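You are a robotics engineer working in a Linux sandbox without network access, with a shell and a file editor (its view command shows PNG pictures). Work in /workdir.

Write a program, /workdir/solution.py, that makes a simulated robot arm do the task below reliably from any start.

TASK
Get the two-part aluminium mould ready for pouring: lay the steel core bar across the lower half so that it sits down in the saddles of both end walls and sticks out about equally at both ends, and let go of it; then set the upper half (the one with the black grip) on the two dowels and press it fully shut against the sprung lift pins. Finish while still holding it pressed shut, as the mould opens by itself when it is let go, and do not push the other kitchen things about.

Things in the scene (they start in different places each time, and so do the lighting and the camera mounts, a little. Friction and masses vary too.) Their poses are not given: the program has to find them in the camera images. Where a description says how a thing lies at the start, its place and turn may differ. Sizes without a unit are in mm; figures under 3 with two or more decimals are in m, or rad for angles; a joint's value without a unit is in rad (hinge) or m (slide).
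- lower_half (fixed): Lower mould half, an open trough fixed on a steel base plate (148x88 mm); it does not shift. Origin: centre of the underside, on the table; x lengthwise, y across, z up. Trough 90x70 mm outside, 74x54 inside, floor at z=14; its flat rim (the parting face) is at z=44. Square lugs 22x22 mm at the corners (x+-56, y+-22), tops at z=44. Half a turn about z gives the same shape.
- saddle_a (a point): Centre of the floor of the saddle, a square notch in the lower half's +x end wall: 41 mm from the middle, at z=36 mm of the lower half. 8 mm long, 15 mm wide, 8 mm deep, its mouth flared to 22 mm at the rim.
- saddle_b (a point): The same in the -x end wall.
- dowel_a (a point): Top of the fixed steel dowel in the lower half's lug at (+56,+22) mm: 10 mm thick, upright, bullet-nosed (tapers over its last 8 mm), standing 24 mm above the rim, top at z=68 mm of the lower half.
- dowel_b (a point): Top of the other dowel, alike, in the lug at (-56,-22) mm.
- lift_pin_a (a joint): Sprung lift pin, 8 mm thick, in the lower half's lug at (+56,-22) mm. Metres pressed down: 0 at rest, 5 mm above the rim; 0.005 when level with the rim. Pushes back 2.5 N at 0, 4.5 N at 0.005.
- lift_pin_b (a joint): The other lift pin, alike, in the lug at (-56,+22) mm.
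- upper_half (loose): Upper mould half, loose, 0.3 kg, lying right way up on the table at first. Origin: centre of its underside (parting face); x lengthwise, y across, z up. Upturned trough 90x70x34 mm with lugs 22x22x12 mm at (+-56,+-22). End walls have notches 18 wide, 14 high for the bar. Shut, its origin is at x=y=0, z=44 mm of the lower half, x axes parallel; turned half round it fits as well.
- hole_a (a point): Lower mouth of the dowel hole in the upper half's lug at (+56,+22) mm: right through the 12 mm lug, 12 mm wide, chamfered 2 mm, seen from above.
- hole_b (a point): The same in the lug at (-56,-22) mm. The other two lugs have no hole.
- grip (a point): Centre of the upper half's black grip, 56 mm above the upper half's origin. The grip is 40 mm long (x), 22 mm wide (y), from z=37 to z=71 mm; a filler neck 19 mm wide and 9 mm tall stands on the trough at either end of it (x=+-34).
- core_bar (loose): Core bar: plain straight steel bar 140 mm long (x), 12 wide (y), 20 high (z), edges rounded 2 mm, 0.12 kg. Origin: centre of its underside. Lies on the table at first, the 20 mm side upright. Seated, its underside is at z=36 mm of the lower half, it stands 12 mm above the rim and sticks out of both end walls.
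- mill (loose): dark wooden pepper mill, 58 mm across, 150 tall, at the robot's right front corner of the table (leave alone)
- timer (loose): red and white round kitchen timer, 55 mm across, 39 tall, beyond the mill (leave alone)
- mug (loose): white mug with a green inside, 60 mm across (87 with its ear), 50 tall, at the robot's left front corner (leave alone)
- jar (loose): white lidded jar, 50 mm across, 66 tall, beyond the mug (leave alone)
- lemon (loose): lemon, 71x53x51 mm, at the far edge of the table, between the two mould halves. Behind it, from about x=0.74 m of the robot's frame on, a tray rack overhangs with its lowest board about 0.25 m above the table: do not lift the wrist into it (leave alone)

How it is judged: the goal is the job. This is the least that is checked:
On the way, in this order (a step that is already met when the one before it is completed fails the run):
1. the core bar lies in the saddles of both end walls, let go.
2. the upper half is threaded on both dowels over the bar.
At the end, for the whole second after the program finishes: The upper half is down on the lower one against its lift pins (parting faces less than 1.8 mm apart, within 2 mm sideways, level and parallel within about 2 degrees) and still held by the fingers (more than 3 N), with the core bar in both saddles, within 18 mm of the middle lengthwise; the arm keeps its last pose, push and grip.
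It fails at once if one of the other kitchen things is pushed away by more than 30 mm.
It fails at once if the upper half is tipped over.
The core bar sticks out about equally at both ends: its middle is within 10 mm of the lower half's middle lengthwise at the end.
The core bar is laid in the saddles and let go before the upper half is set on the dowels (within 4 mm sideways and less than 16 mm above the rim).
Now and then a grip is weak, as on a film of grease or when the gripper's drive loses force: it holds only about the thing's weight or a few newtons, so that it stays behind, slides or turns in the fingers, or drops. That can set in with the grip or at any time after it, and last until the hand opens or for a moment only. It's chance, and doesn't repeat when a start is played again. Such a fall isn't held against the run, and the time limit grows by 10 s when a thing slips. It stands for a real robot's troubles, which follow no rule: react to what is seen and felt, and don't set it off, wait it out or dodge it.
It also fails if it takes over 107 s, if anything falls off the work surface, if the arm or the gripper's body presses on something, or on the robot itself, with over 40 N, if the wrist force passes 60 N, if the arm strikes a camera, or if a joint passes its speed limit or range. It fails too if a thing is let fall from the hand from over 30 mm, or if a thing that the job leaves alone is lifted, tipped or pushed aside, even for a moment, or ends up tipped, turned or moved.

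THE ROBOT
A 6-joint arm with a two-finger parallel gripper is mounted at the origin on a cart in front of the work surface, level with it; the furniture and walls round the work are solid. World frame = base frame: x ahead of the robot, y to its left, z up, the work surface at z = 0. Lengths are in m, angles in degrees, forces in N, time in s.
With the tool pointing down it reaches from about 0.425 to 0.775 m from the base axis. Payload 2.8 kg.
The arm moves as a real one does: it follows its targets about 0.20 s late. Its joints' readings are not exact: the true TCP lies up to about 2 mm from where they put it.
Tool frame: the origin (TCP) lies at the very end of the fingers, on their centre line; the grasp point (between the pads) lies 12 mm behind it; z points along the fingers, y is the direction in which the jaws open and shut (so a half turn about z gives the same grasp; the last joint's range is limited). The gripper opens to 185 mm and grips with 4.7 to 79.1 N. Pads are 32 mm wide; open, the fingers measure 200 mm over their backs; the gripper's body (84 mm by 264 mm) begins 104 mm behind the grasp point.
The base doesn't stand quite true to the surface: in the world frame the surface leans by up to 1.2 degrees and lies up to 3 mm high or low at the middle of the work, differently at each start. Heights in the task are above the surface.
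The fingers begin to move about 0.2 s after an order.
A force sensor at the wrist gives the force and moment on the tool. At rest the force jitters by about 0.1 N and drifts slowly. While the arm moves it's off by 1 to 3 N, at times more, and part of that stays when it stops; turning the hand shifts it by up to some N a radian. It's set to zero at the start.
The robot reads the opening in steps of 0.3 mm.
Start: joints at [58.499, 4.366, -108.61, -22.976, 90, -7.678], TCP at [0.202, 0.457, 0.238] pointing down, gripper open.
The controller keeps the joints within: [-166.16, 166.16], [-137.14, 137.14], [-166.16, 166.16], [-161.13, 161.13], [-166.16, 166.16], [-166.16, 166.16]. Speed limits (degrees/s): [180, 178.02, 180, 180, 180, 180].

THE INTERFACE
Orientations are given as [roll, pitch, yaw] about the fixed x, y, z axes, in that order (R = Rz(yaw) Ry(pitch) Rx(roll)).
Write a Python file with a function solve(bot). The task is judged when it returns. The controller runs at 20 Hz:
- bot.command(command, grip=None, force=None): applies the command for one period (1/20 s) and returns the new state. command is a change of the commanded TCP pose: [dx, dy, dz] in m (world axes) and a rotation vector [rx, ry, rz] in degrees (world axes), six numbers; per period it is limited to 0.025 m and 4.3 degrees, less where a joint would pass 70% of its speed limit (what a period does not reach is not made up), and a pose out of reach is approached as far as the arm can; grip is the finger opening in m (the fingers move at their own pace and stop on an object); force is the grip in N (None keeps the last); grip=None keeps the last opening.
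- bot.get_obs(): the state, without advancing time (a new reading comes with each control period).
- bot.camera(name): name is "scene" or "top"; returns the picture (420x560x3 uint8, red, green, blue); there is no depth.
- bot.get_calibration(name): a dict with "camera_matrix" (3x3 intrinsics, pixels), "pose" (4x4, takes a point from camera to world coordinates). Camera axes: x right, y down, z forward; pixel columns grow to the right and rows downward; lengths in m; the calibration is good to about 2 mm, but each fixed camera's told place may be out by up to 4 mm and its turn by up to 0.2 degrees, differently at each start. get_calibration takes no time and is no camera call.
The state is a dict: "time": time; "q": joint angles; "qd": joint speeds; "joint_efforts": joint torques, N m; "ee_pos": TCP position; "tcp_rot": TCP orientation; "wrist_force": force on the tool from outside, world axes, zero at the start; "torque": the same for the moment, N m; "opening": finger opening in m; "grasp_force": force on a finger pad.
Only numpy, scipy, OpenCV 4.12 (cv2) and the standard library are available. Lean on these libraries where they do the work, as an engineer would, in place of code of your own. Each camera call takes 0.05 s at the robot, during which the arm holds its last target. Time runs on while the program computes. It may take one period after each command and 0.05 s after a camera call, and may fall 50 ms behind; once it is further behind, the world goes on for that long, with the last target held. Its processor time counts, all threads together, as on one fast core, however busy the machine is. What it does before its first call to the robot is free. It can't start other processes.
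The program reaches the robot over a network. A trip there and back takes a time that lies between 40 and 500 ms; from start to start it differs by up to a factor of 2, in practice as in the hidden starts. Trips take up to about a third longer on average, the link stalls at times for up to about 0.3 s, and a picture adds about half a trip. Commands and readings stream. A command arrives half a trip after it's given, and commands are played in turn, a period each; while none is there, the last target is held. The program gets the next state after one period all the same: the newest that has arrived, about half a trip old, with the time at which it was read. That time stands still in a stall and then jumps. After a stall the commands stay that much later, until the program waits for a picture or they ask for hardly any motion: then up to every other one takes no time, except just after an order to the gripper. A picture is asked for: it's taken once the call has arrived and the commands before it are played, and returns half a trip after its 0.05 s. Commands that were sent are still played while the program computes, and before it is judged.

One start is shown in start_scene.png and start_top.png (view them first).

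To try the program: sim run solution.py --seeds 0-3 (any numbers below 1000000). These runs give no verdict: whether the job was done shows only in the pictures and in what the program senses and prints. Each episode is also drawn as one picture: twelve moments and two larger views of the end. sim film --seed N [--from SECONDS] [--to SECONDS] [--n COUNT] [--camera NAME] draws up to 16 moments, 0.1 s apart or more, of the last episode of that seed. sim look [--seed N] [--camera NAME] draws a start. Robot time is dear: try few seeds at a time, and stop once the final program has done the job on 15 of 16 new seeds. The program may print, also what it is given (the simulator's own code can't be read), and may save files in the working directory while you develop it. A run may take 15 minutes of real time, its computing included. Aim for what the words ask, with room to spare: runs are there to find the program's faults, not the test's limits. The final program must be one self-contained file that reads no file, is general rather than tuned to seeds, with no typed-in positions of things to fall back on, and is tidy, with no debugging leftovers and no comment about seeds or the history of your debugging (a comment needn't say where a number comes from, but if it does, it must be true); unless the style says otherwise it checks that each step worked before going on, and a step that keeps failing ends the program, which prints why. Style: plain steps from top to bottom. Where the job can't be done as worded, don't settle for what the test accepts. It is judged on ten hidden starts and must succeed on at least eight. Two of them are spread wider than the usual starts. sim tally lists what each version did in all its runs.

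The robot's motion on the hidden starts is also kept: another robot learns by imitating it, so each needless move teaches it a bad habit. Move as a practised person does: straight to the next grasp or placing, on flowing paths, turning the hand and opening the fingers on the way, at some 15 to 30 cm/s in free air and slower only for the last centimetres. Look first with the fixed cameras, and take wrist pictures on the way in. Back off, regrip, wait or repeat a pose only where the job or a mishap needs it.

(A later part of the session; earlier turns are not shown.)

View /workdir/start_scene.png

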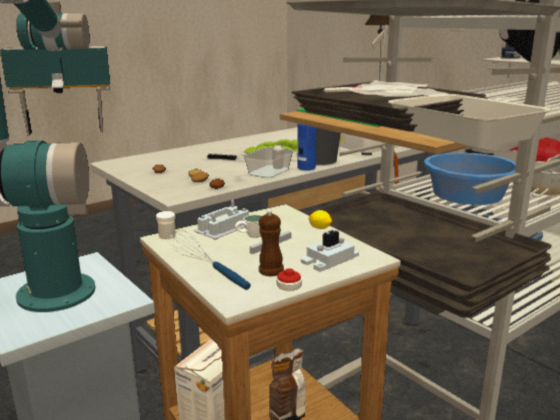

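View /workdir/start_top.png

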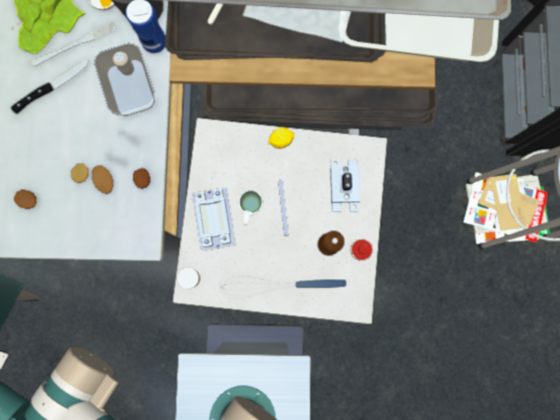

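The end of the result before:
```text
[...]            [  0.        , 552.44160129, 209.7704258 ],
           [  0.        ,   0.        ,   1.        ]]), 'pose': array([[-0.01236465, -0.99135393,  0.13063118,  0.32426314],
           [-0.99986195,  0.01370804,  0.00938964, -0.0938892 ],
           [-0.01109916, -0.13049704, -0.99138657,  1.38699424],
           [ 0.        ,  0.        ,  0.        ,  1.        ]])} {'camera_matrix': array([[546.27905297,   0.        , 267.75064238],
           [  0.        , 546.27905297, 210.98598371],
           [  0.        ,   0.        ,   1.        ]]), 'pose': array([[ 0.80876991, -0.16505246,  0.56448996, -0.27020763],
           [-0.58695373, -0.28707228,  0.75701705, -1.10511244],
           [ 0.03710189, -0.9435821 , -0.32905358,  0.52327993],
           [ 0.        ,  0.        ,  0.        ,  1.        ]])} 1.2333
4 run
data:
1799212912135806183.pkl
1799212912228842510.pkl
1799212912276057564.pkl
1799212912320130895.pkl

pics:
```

```bash
cd /workdir; ls . run* ; sim look --seed 1 --camera top; cat > view.py <<'E'
import pickle,glob,cv2,numpy as np,sys
fs=sorted(glob.glob('data/*.pkl'))[int(sys.argv[1]):int(sys.argv[2])]
def crop(d,n,c,w,h,s):
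    cal=d[n+'_cal'];p=np.linalg.inv(cal['pose'])@np.r_[c,1];u=cal['camera_matrix']@p[:3];u=(u[:2]/u[2]).astype(int)
    return cv2.resize(d[n][u[1]-h:u[1]+h,u[0]-w:u[0]+w,::-1],None,fx=s,fy=s,interpolation=cv2.INTER_CUBIC)
for n,w,h,s in (('top',120,115,4),('scene',140,70,3.5)):
    ims=[crop(pickle.load(open(f,'rb')),n,[.52,-.08,0.02],w,h,s) for f in fs]
    cv2.imwrite('v_%s.png'%n,np.vstack([np.hstack(ims[i:i+2]) for i in range(0,len(ims),2)]))
E
python3 view.py 0 4
```

View /workdir/v_top.png

View /workdir/v_scene.png

```text
.:
data
grab.py
pics
start_scene.png
start_top.png
picture: /workdir/pics/look_1.png
ls: cannot access 'run*': No such file or directory
```

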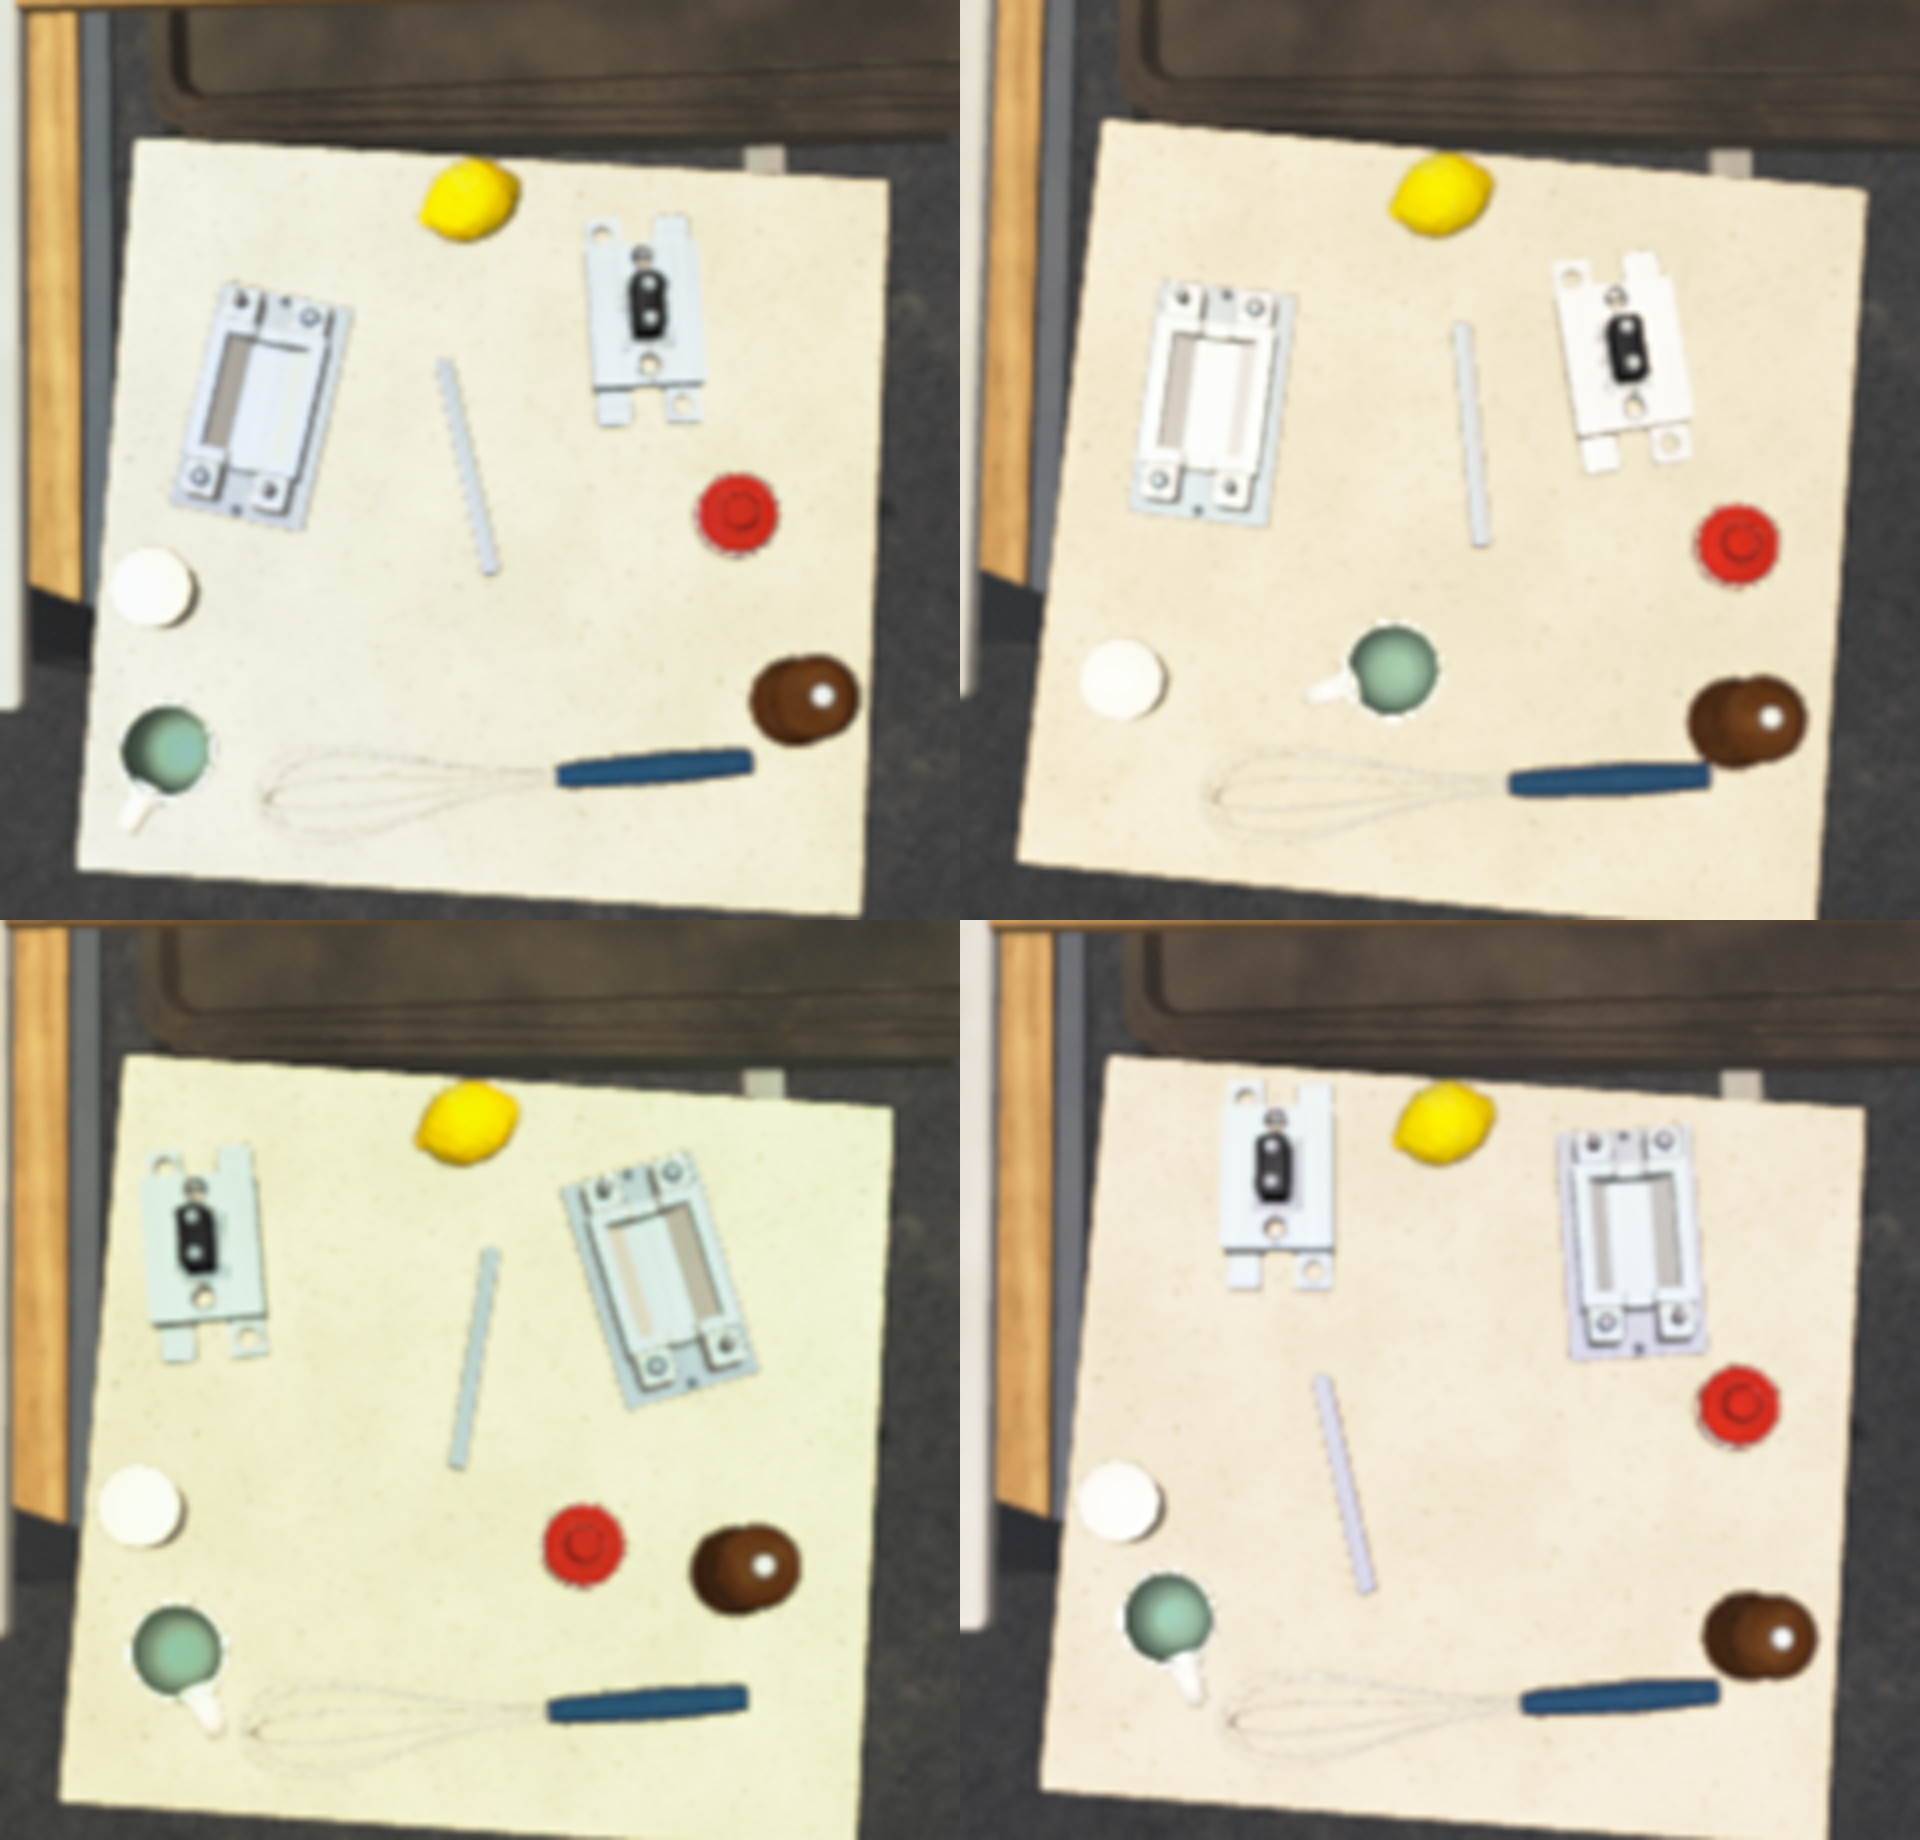

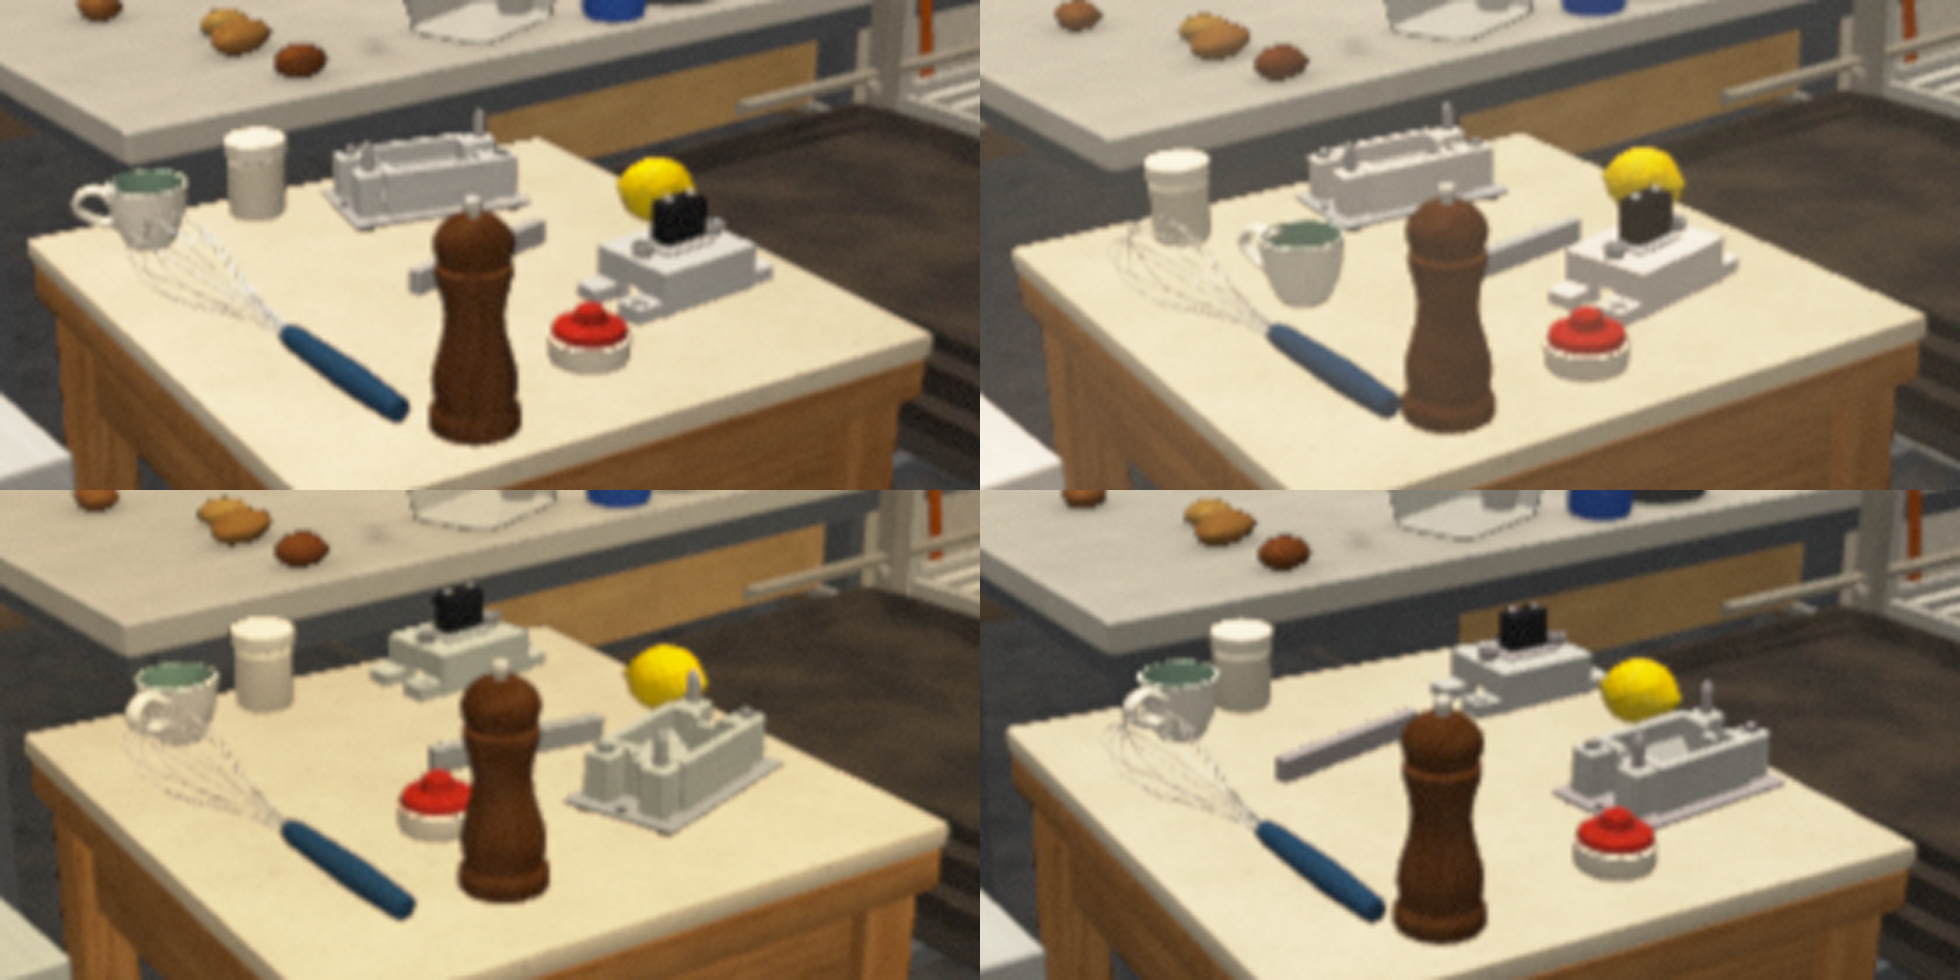

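```bash
cd /workdir; for s in $(seq 4 27); do sim look --seed $s --camera top >/dev/null; done; python3 -c "
import cv2,numpy as np
ims=[cv2.imread('pics/look_%d.png'%s) for s in range(4,28)]
print(ims[0].shape)
ims=[cv2.resize(i[60:350,140:430],None,fx=1.1,fy=1.1) for i in ims]
cv2.imwrite('v.png',np.vstack([np.hstack(ims[i:i+6]) for i in range(0,24,6)]))
"; sim look --seed 0; sim look --seed 0 --camera foo; sim film --seed 0 --n 2
```

View /workdir/v.png

```text
(420, 560, 3)
picture: /workdir/pics/look_26.png
picture: /workdir/pics/part_0_0.png
[ WARN:0@0.136] global loadsave.cpp:275 findDecoder imread_('pics/look_26.png'): can't open/read file: check file path/integrity
[ WARN:0@0.137] global loadsave.cpp:275 findDecoder imread_('pics/look_27.png'): can't open/read file: check file path/integrity
Traceback (most recent call last):
  File "<string>", line 5, in <module>
    ims=[cv2.resize(i[60:350,140:430],None,fx=1.1,fy=1.1) for i in ims]
                    ~^^^^^^^^^^^^^^^^
TypeError: 'NoneType' object is not subscriptable
refused: cameras: scene, top
```

```text
The path /workdir/v.png does not exist. Please provide a valid path.
```

```bash
cd /workdir; ls pics; python3 -c "
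import cv2,numpy as np
ims=[cv2.imread('pics/look_%d.png'%s) for s in range(2,26)]
print(ims[0].shape)
ims=[cv2.resize(i[60:350,140:430],None,fx=1.1,fy=1.1) for i in ims]
cv2.imwrite('v.png',np.vstack([np.hstack(ims[i:i+6]) for i in range(0,24,6)]))
"
```

View /workdir/v.png

View /workdir/pics/look_26.png

```text
look_1.png
look_10.png
look_11.png
look_12.png
look_13.png
look_14.png
look_15.png
look_16.png
look_17.png
look_18.png
look_19.png
look_2.png
look_20.png
look_21.png
look_22.png
look_23.png
look_24.png
look_25.png
look_26.png
look_3.png
look_4.png
look_5.png
look_6.png
look_7.png
look_8.png
look_9.png
part_0_0.png
(420, 560, 3)
```

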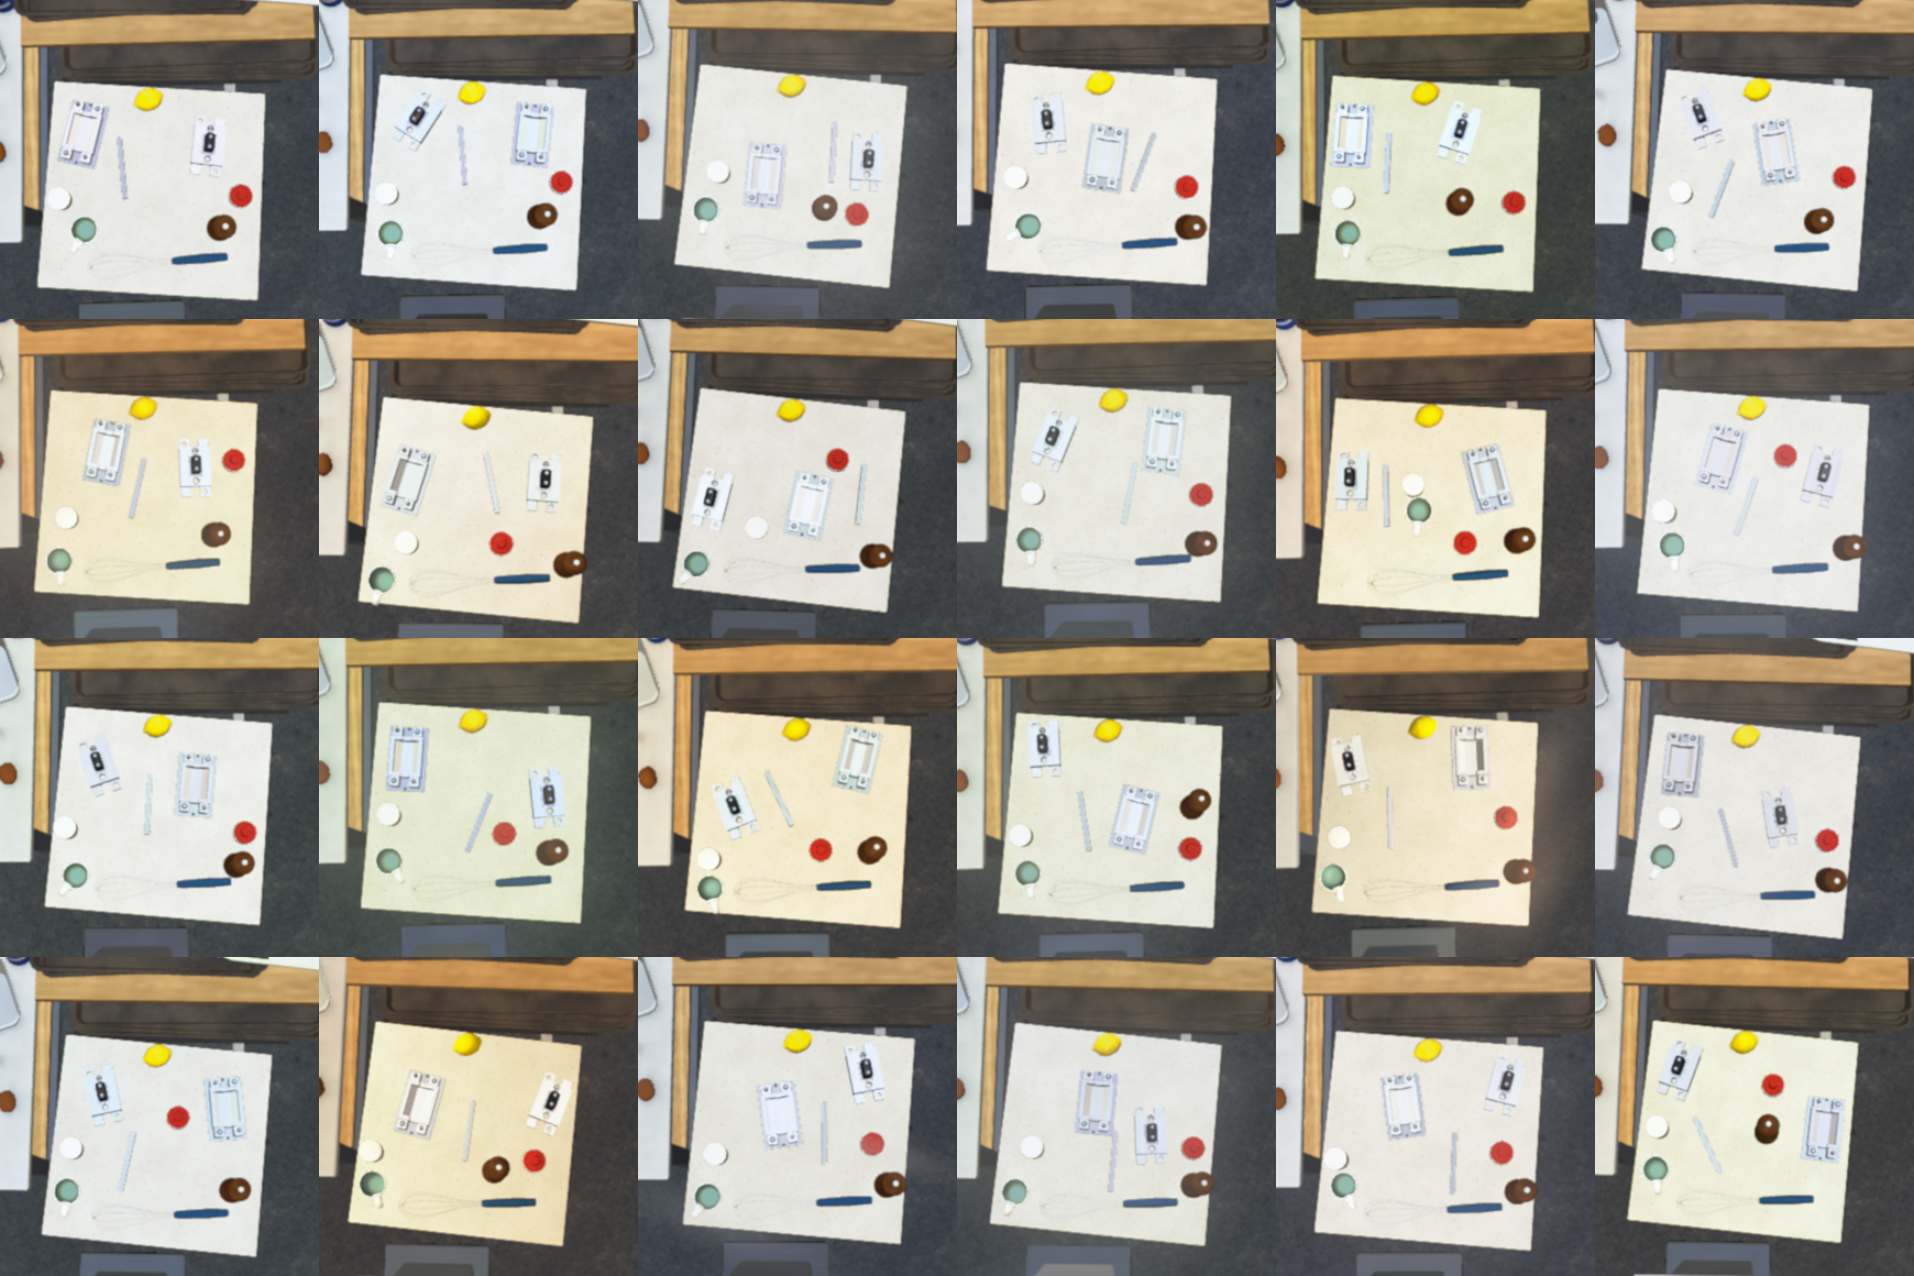

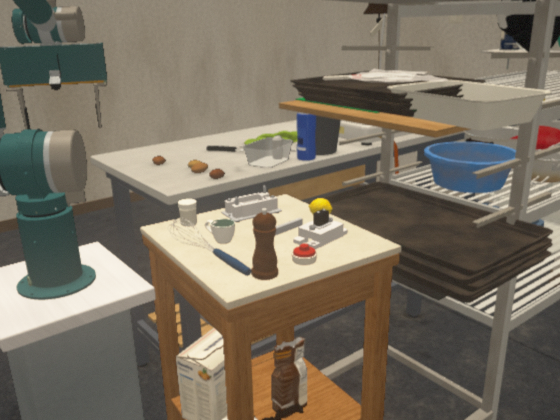

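```bash
cd /workdir; cat > probe.py <<'E'
import numpy as np, cv2, pickle, time, os
from scipy.spatial.transform import Rotation as Ro
def solve(bot):
    o=bot.get_obs(); shots=[]
    def snap():
        d={}
        for n in ('top','scene'):
            d[n]=bot.camera(n); d[n+'_cal']=bot.get_calibration(n)
        d['obs']=bot.get_obs(); shots.append(d)
    snap()
    p=o['ee_pos'].copy(); R=Ro.from_euler('xyz',o['tcp_rot'],degrees=True)
    for tgt,yaw,g,T in (([.56,-.06,.11],0,.05,2.5),([.60,.08,.11],20,.012,1.2),([.62,-.22,.11],-20,.022,1.6)):
        R1=Ro.from_euler('xyz',[180,0,yaw],degrees=True); rv=(R1*R.inv()).as_rotvec(degrees=True); d=np.array(tgt)-p
        n=int(T*20); u=np.linspace(0,1,n+1); s=10*u**3-15*u**4+6*u**5
        for k in list(np.diff(s))+[0]*8:
            o=bot.command(np.r_[d*k,rv*k],grip=g); print(round(o['time'],2),o['ee_pos'].round(4),o['wrist_force'].round(1),round(o['opening'],4))
        p=np.array(tgt);R=R1
        snap(); print(shots[-1]['obs'])
    pickle.dump(shots,open('probe_%d.pkl'%time.time_ns(),'wb'))
E
sim run probe.py --seeds 0 --film; python3 -c "
import pickle,glob,cv2,numpy as np
S=pickle.load(open(sorted(glob.glob('probe_*.pkl'))[-1],'rb'))
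a=np.hstack([cv2.resize(s['top'][60:320,150:420,::-1],None,fx=2.4,fy=2.4,interpolation=2) for s in S[1:]])
b=np.hstack([cv2.resize(s['scene'][40:300,140:410,::-1],None,fx=2.4,fy=2.4,interpolation=2) for s in S[1:]])
cv2.imwrite('v.png',np.vstack([a,b]))"; ls pics | grep -v look
```

View /workdir/v.png

```text
seed 0: ran (11.24 s)
  peaks (forces smoothed over 0.04 s; joint_speed as a share of its limit): {'wrist_N': 1.04, 'joint_speed': 0.34}
  printed:
    0.78 [0.2019 0.4573 0.2382] [-0.1 -0.1 -0.2] 0.1847
    0.82 [0.2019 0.4573 0.2382] [-0.1 -0.  -0.2] 0.1847
    0.88 [0.2019 0.4573 0.2382] [-0.   0.1 -0.1] 0.1847
    0.92 [0.2019 0.4573 0.2382] [ 0.   0.1 -0.1] 0.1847
    0.98 [0.2019 0.4573 0.2382] [-0.1 -0.  -0.1] 0.1847
    1.02 [0.2019 0.4573 0.2382] [ 0.2  0.  -0.3] 0.1847
    1.07 [0.2019 0.4573 0.2382] [-0.2 -0.1 -0.1] 0.1847
    1.11 [0.2019 0.4573 0.2382] [ 0.  -0.  -0.2] 0.1847
    1.17 [0.2019 0.4573 0.2382] [-0.1  0.1 -0.2] 0.1847
    1.22 [0.2019 0.4573 0.2382] [-0.1 -0.  -0.1] 0.1816
    1.27 [0.202  0.4573 0.2382] [-0.4  0.1 -0. ] 0.1728
    1.32 [0.2027 0.457  0.2383] [-0.7  0.7 -0.3] 0.1657
    1.38 [0.2045 0.4556 0.2387] [-0.1  1.3  0.4] 0.1535
    1.43 [0.206  0.4536 0.2383] [-0.3  0.8 -0.2] 0.1457
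    1.48 [0.2082 0.4501 0.2373] [-0.4  0.8  0.2] 0.1363
    1.52 [0.211  0.4456 0.236 ] [-0.8  1.   0.3] 0.127
    1.57 [0.2146 0.4402 0.2345] [-0.6  0.9  0. ] 0.1176
    1.63 [0.2198 0.4326 0.2326] [-0.1  0.6  0.8] 0.1067
    1.68 [0.2251 0.425  0.2307] [-0.4  0.6 -0.1] 0.0973
    1.73 [0.2302 0.418  0.229 ] [ 0.3  1.3 -0.2] 0.0892
    1.78 [0.2382 0.4068 0.2264] [-1.3  1.1 -0.2] 0.0783
    1.82 [0.2446 0.3979 0.2242] [0.1 0.8 0.3] 0.0705
    1.88 [0.2544 0.3842 0.2209] [ 0.8  0.3 -0.1] 0.0596
    1.92 [0.2605 0.3756 0.2188] [1.2 0.5 0.6] 0.0546
    1.98 [0.2736 0.3573 0.2143] [ 0.6 -0.1  0.2] 0.0512
    2.03 [0.2842 0.3424 0.2106] [1.9 0.7 0.4] 0.0505
    2.08 [0.2954 0.3266 0.2067] [ 0.9 -0.   0.1] 0.0502
    2.12 [0.3031 0.3157 0.204 ] [ 0.6 -0.3  1.1] 0.0499
    2.18 [0.3192 0.2929 0.1984] [ 0.5  0.  -0.4] 0.0499
    2.23 [0.3318 0.2752 0.1945] [1.6 0.1 0.4] 0.0499
    2.27 [0.3426 0.2601 0.1917] [ 2.9 -0.   0.9] 0.0499
    2.33 [0.3558 0.2417 0.1878] [2.3 0.4 1. ] 0.0499
    2.38 [0.369  0.2229 0.1835] [ 1.5 -1.3  0.3] 0.0499
    2.42 [0.3822 0.2039 0.1788] [ 2.7 -1.  -0.8] 0.0499
    2.48 [0.3975 0.1816 0.1733] [ 2.4 -1.7 -0.2] 0.0499
    2.52 [0.4078 0.1657 0.1689] [ 2.6 -1.9  0.7] 0.0499
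    2.58 [0.4207 0.1435 0.1616] [ 2.5 -2.1 -0.4] 0.0499
    2.62 [0.4302 0.128  0.157 ] [ 3.3 -2.7 -0.7] 0.0499
    2.67 [0.4422 0.1101 0.1524] [ 3.8 -2.2 -0.8] 0.0499
    2.73 [0.4561 0.0899 0.1476] [ 4.6 -1.8 -1.5] 0.0499
    2.77 [0.4638 0.0787 0.1449] [ 5.  -1.4 -1.2] 0.0499
    2.83 [0.4766 0.0599 0.1404] [ 3.8 -2.5  0. ] 0.0499
    2.88 [0.4869 0.0447 0.1366] [ 4.5 -3.9 -0.2] 0.0499
    2.93 [0.4981 0.0281 0.1325] [ 4.4 -3.  -0. ] 0.0499
    2.98 [0.5069 0.0149 0.1293] [ 4.4 -4.6  0.2] 0.0499
    3.02 [0.5137 0.0048 0.1268] [ 4.3 -4.9  1.2] 0.0499
    3.08 [ 0.5212 -0.0064  0.124 ] [ 4.5 -3.1  0.4] 0.0499
    3.13 [ 0.529  -0.018   0.1211] [ 4.3 -4.1 -0.3] 0.0499
    3.18 [ 0.5349 -0.0267  0.1191] [ 4.4 -4.6 -0.7] 0.0499
    3.23 [ 0.5393 -0.0331  0.1176] [ 4.5 -5.1 -0. ] 0.0499
    3.28 [ 0.5448 -0.0406  0.1161] [ 4.7 -4.7 -0.4] 0.0499
    3.33 [ 0.5484 -0.0451  0.1153] [ 5.1 -5.1 -0.4] 0.0499
    3.36 [ 0.551  -0.0482  0.1148] [ 4.5 -5.  -0.4] 0.0499
    3.42 [ 0.555  -0.0528  0.1139] [ 4.4 -4.5  0.2] 0.0499
    3.48 [ 0.5568 -0.0551  0.113 ] [ 4.6 -4.2 -0.2] 0.0499
    3.52 [ 0.558  -0.0567  0.1123] [ 4.7 -4.2 -0.5] 0.0499
    3.58 [ 0.5589 -0.0578  0.1118] [ 4.4 -4.2 -0.1] 0.0499
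    3.63 [ 0.5594 -0.0584  0.1115] [ 4.1 -4.2 -0.6] 0.0499
    {'time': 4.4833, 'q': array([ -12.88750871,   25.46128477, -111.30000107,  -46.87088396,
             90.00050636,  -12.88638367]), 'qd': array([ 0.02720192,  0.12705235, -0.08339181,  0.12471404,  0.04230185,
           -0.04828334]), 'joint_efforts': array([ -5.13078039, -18.74493153,  21.33519621,  -2.81382128,
             0.3359683 ,   0.67766026]), 'ee_pos': array([ 0.56023323, -0.05963276,  0.11076896]), 'tcp_rot': array([ 1.79976051e+02, -1.06950734e-01, -1.10220450e-03]), 'wrist_force': array([ 4.15191863, -3.80870894, -0.06711397]), 'torque': array([-0.14592159, -0.16119794, -0.04240687]), 'grasp_force': 0.0, 'opening': 0.04992}
    4.53 [ 0.5602 -0.0596  0.1108] [ 4.2 -3.7 -0. ] 0.0499
    4.59 [ 0.5603 -0.0596  0.1108] [ 4.3 -3.8 -0.1] 0.0499
    4.64 [ 0.5602 -0.0596  0.1108] [ 4.3 -3.9 -0. ] 0.0499
    4.67 [ 0.5602 -0.0596  0.1108] [ 4.2 -3.8 -0.2] 0.0499
    4.73 [ 0.5602 -0.0597  0.1108] [ 4.2 -3.9 -0.1] 0.0499
    4.78 [ 0.5602 -0.0596  0.1108] [ 4.1 -3.8 -0.2] 0.0499
    4.84 [ 0.5602 -0.0596  0.1108] [ 4.2 -3.7  0. ] 0.0499
    4.88 [ 0.5602 -0.0596  0.1108] [ 4.1 -3.8 -0. ] 0.0499
    4.92 [ 0.5603 -0.0597  0.1108] [ 4.1 -3.9 -0.1] 0.0499
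    4.98 [ 0.5604 -0.0597  0.1108] [ 4.2 -3.8 -0.1] 0.0459
    5.03 [ 0.5606 -0.0595  0.1108] [ 4.  -4.6 -0.1] 0.0396
    5.08 [ 0.5613 -0.0576  0.1107] [ 4.  -4.9 -0.4] 0.0296
    5.14 [ 0.5623 -0.054   0.1108] [ 3.1 -5.1 -1.1] 0.019
    5.17 [ 0.5631 -0.0511  0.1108] [ 3.7 -5.8 -0.4] 0.0156
    5.24 [ 0.5653 -0.0436  0.1108] [ 4.2 -5.4  0.2] 0.0128
    5.29 [ 0.5673 -0.0365  0.1107] [ 4.4 -5.  -0.3] 0.0122
    5.34 [ 0.5696 -0.0283  0.1107] [ 4.  -4.3  0.2] 0.0122
    5.38 [ 0.5718 -0.0207  0.1108] [ 3.8 -3.6 -0.1] 0.0122
    5.43 [ 0.5745 -0.0111  0.1108] [ 3.9 -3.7 -0.2] 0.0122
    5.49 [0.5779 0.0007 0.1108] [ 3.7 -3.9  0.7] 0.0119
    5.54 [0.5809 0.011  0.1107] [ 3.9 -3.   0.8] 0.0119
    5.58 [0.5833 0.0196 0.1107] [ 3.5 -2.9  0.6] 0.0119
    5.64 [0.5867 0.0314 0.1107] [ 3.2 -2.7  0.1] 0.0119
    5.69 [0.5893 0.0409 0.1107] [ 4.2 -2.2  1. ] 0.0119
    5.72 [0.591  0.0467 0.1107] [ 4.5 -2.8  0.7] 0.0119
    5.79 [0.5939 0.0572 0.1107] [ 4.1 -2.7  0.5] 0.0119
    5.83 [0.5954 0.0627 0.1107] [ 4.1 -2.2 -0.2] 0.0119
    5.89 [0.5971 0.0689 0.1107] [ 3.8 -2.4  0.5] 0.0119
    5.94 [0.5982 0.0729 0.1107] [ 4.2 -1.6  0.2] 0.0119
    5.99 [0.599  0.0756 0.1107] [ 4.1 -1.3  0.1] 0.0119
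    6.03 [0.5994 0.0772 0.1107] [ 3.8 -1.8  0.1] 0.0119
    6.08 [0.5996 0.0782 0.1107] [ 3.6 -1.8  0.1] 0.0119
    {'time': 6.9417, 'q': array([   1.28520325,   30.43034973, -102.03560403,  -42.5738293 ,
             90.02736294,  -18.71212982]), 'qd': array([0.20102139, 0.07322484, 0.15625242, 0.01136468, 0.05193024,
           0.0188447 ]), 'joint_efforts': array([  4.49936271, -21.8523744 ,  22.04385735,  -2.79201935,
             0.6936032 ,  -0.66564516]), 'ee_pos': array([0.60024102, 0.08043668, 0.11078125]), 'tcp_rot': array([ 1.79991309e+02, -1.10951895e-01,  1.99973672e+01]), 'wrist_force': array([ 3.46849591, -2.18126323, -0.04428598]), 'torque': array([-0.08254694, -0.12186187, -0.04477927]), 'grasp_force': 0.0, 'opening': 0.011856}
    6.99 [0.6002 0.0804 0.1108] [ 3.6 -2.2  0.1] 0.0119
    7.04 [0.6002 0.0805 0.1108] [ 3.5 -2.1  0.1] 0.0119
    7.1 [0.6002 0.0804 0.1107] [ 3.5 -2.1 -0. ] 0.0119
    7.15 [0.6002 0.0805 0.1108] [ 3.4 -2.2 -0.1] 0.0119
    7.2 [0.6002 0.0804 0.1108] [ 3.5 -2.1 -0.1] 0.0119
    7.24 [0.6002 0.0804 0.1107] [ 3.6 -2.2 -0. ] 0.0119
    7.3 [0.6003 0.0805 0.1108] [ 3.5 -2.2 -0. ] 0.0119
    7.33 [0.6002 0.0804 0.1108] [ 3.4 -2.2 -0.1] 0.0119
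    7.39 [0.6002 0.0805 0.1108] [ 3.5 -2.2  0. ] 0.0119
    7.45 [0.6002 0.0804 0.1108] [ 3.6 -2.3  0.1] 0.0172
    7.49 [0.6003 0.0804 0.1107] [ 3.3 -1.2  0.2] 0.02
    7.54 [0.6004 0.0791 0.1108] [ 3.5 -0.8 -0. ] 0.0212
    7.59 [0.6008 0.0763 0.1108] [ 3.4 -1.2 -0.1] 0.0218
    7.64 [0.6013 0.0718 0.1108] [ 3.3 -1.4 -0.2] 0.0218
    7.69 [0.6021 0.0656 0.1108] [ 3.  -1.   0.3] 0.0218
    7.75 [0.603  0.0563 0.1108] [ 3.  -1.3  0.4] 0.0218
    7.8 [0.6038 0.0466 0.1107] [ 4.  -1.2  0.2] 0.0222
    7.84 [0.6044 0.0376 0.1108] [ 4.2 -1.6  0.3] 0.0222
    7.88 [0.6049 0.0297 0.1108] [ 4.1 -1.1  0.6] 0.0222
    7.95 [0.6055 0.01   0.1107] [ 3.5 -2.   0.7] 0.0222
    8.0 [ 0.606  -0.0045  0.1107] [ 3.  -2.8  0. ] 0.0222
    8.05 [ 0.6068 -0.0199  0.1106] [ 3.5 -2.3 -0.8] 0.0222
    8.07 [ 0.6074 -0.0279  0.1107] [ 3.9 -2.  -0.3] 0.0222
    8.15 [ 0.6093 -0.0528  0.1108] [ 3.1 -4.3 -0.1] 0.0222
    8.19 [ 0.6103 -0.0669  0.1108] [ 4.  -2.9  0.4] 0.0222
    8.24 [ 0.6115 -0.0839  0.1108] [ 4.6 -4.   0.5] 0.0222
    8.29 [ 0.6125 -0.1006  0.1108] [ 5.3 -4.6 -0.5] 0.0222
    8.35 [ 0.6138 -0.1196  0.1108] [ 3.5 -6.1  0.7] 0.0222
    8.4 [ 0.6147 -0.135   0.1107] [ 4.5 -5.7  1. ] 0.0222
    8.45 [ 0.6156 -0.1495  0.1107] [ 3.4 -5.9  0.4] 0.0222
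    8.49 [ 0.6163 -0.1607  0.1107] [ 4.1 -5.6  0.6] 0.0222
    8.55 [ 0.6171 -0.1748  0.1107] [ 4.7 -6.6 -0.3] 0.0222
    8.58 [ 0.6174 -0.182   0.1107] [ 4.5 -6.2 -0.7] 0.0222
    8.64 [ 0.6181 -0.1929  0.1106] [ 4.3 -7.7 -0.3] 0.0222
    8.7 [ 0.6187 -0.2016  0.1107] [ 4.4 -7.1  0.3] 0.0222
    8.74 [ 0.6191 -0.2064  0.1107] [ 5.  -6.6  0.3] 0.0222
    8.79 [ 0.6195 -0.2109  0.1107] [ 4.9 -6.5 -0. ] 0.0222
    8.83 [ 0.6198 -0.2135  0.1107] [ 4.3 -6.4 -0.3] 0.0222
    8.9 [ 0.62   -0.2161  0.1107] [ 4.3 -6.5 -0.2] 0.0222
    8.94 [ 0.6201 -0.217   0.1107] [ 4.1 -6.3 -0.1] 0.0222
    {'time': 9.8167, 'q': array([-25.32145513,  36.87242115, -89.53853652, -36.51747085,
            90.02731185,  -5.31974771]), 'qd': array([-0.06353182,  0.03896119, -0.06631171,  0.0324817 , -0.02346267,
           -0.01987354]), 'joint_efforts': array([ -5.22117875, -25.58058191,  23.10141417,  -2.76602519,
            -0.74876253,   0.73567332]), 'ee_pos': array([ 0.62030071, -0.21942929,  0.11075116]), 'tcp_rot': array([-1.79982681e+02, -1.08586589e-01, -2.00016984e+01]), 'wrist_force': array([ 4.38761529, -5.85746909, -0.0171243 ]), 'torque': array([-0.22716797, -0.14833747, -0.07322159]), 'grasp_force': 0.0, 'opening': 0.022151999999999998}
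seed 0 drawn, picture: /workdir/pics/film_5_0.png
1 run
film_5_0.png
part_0_0.png
```

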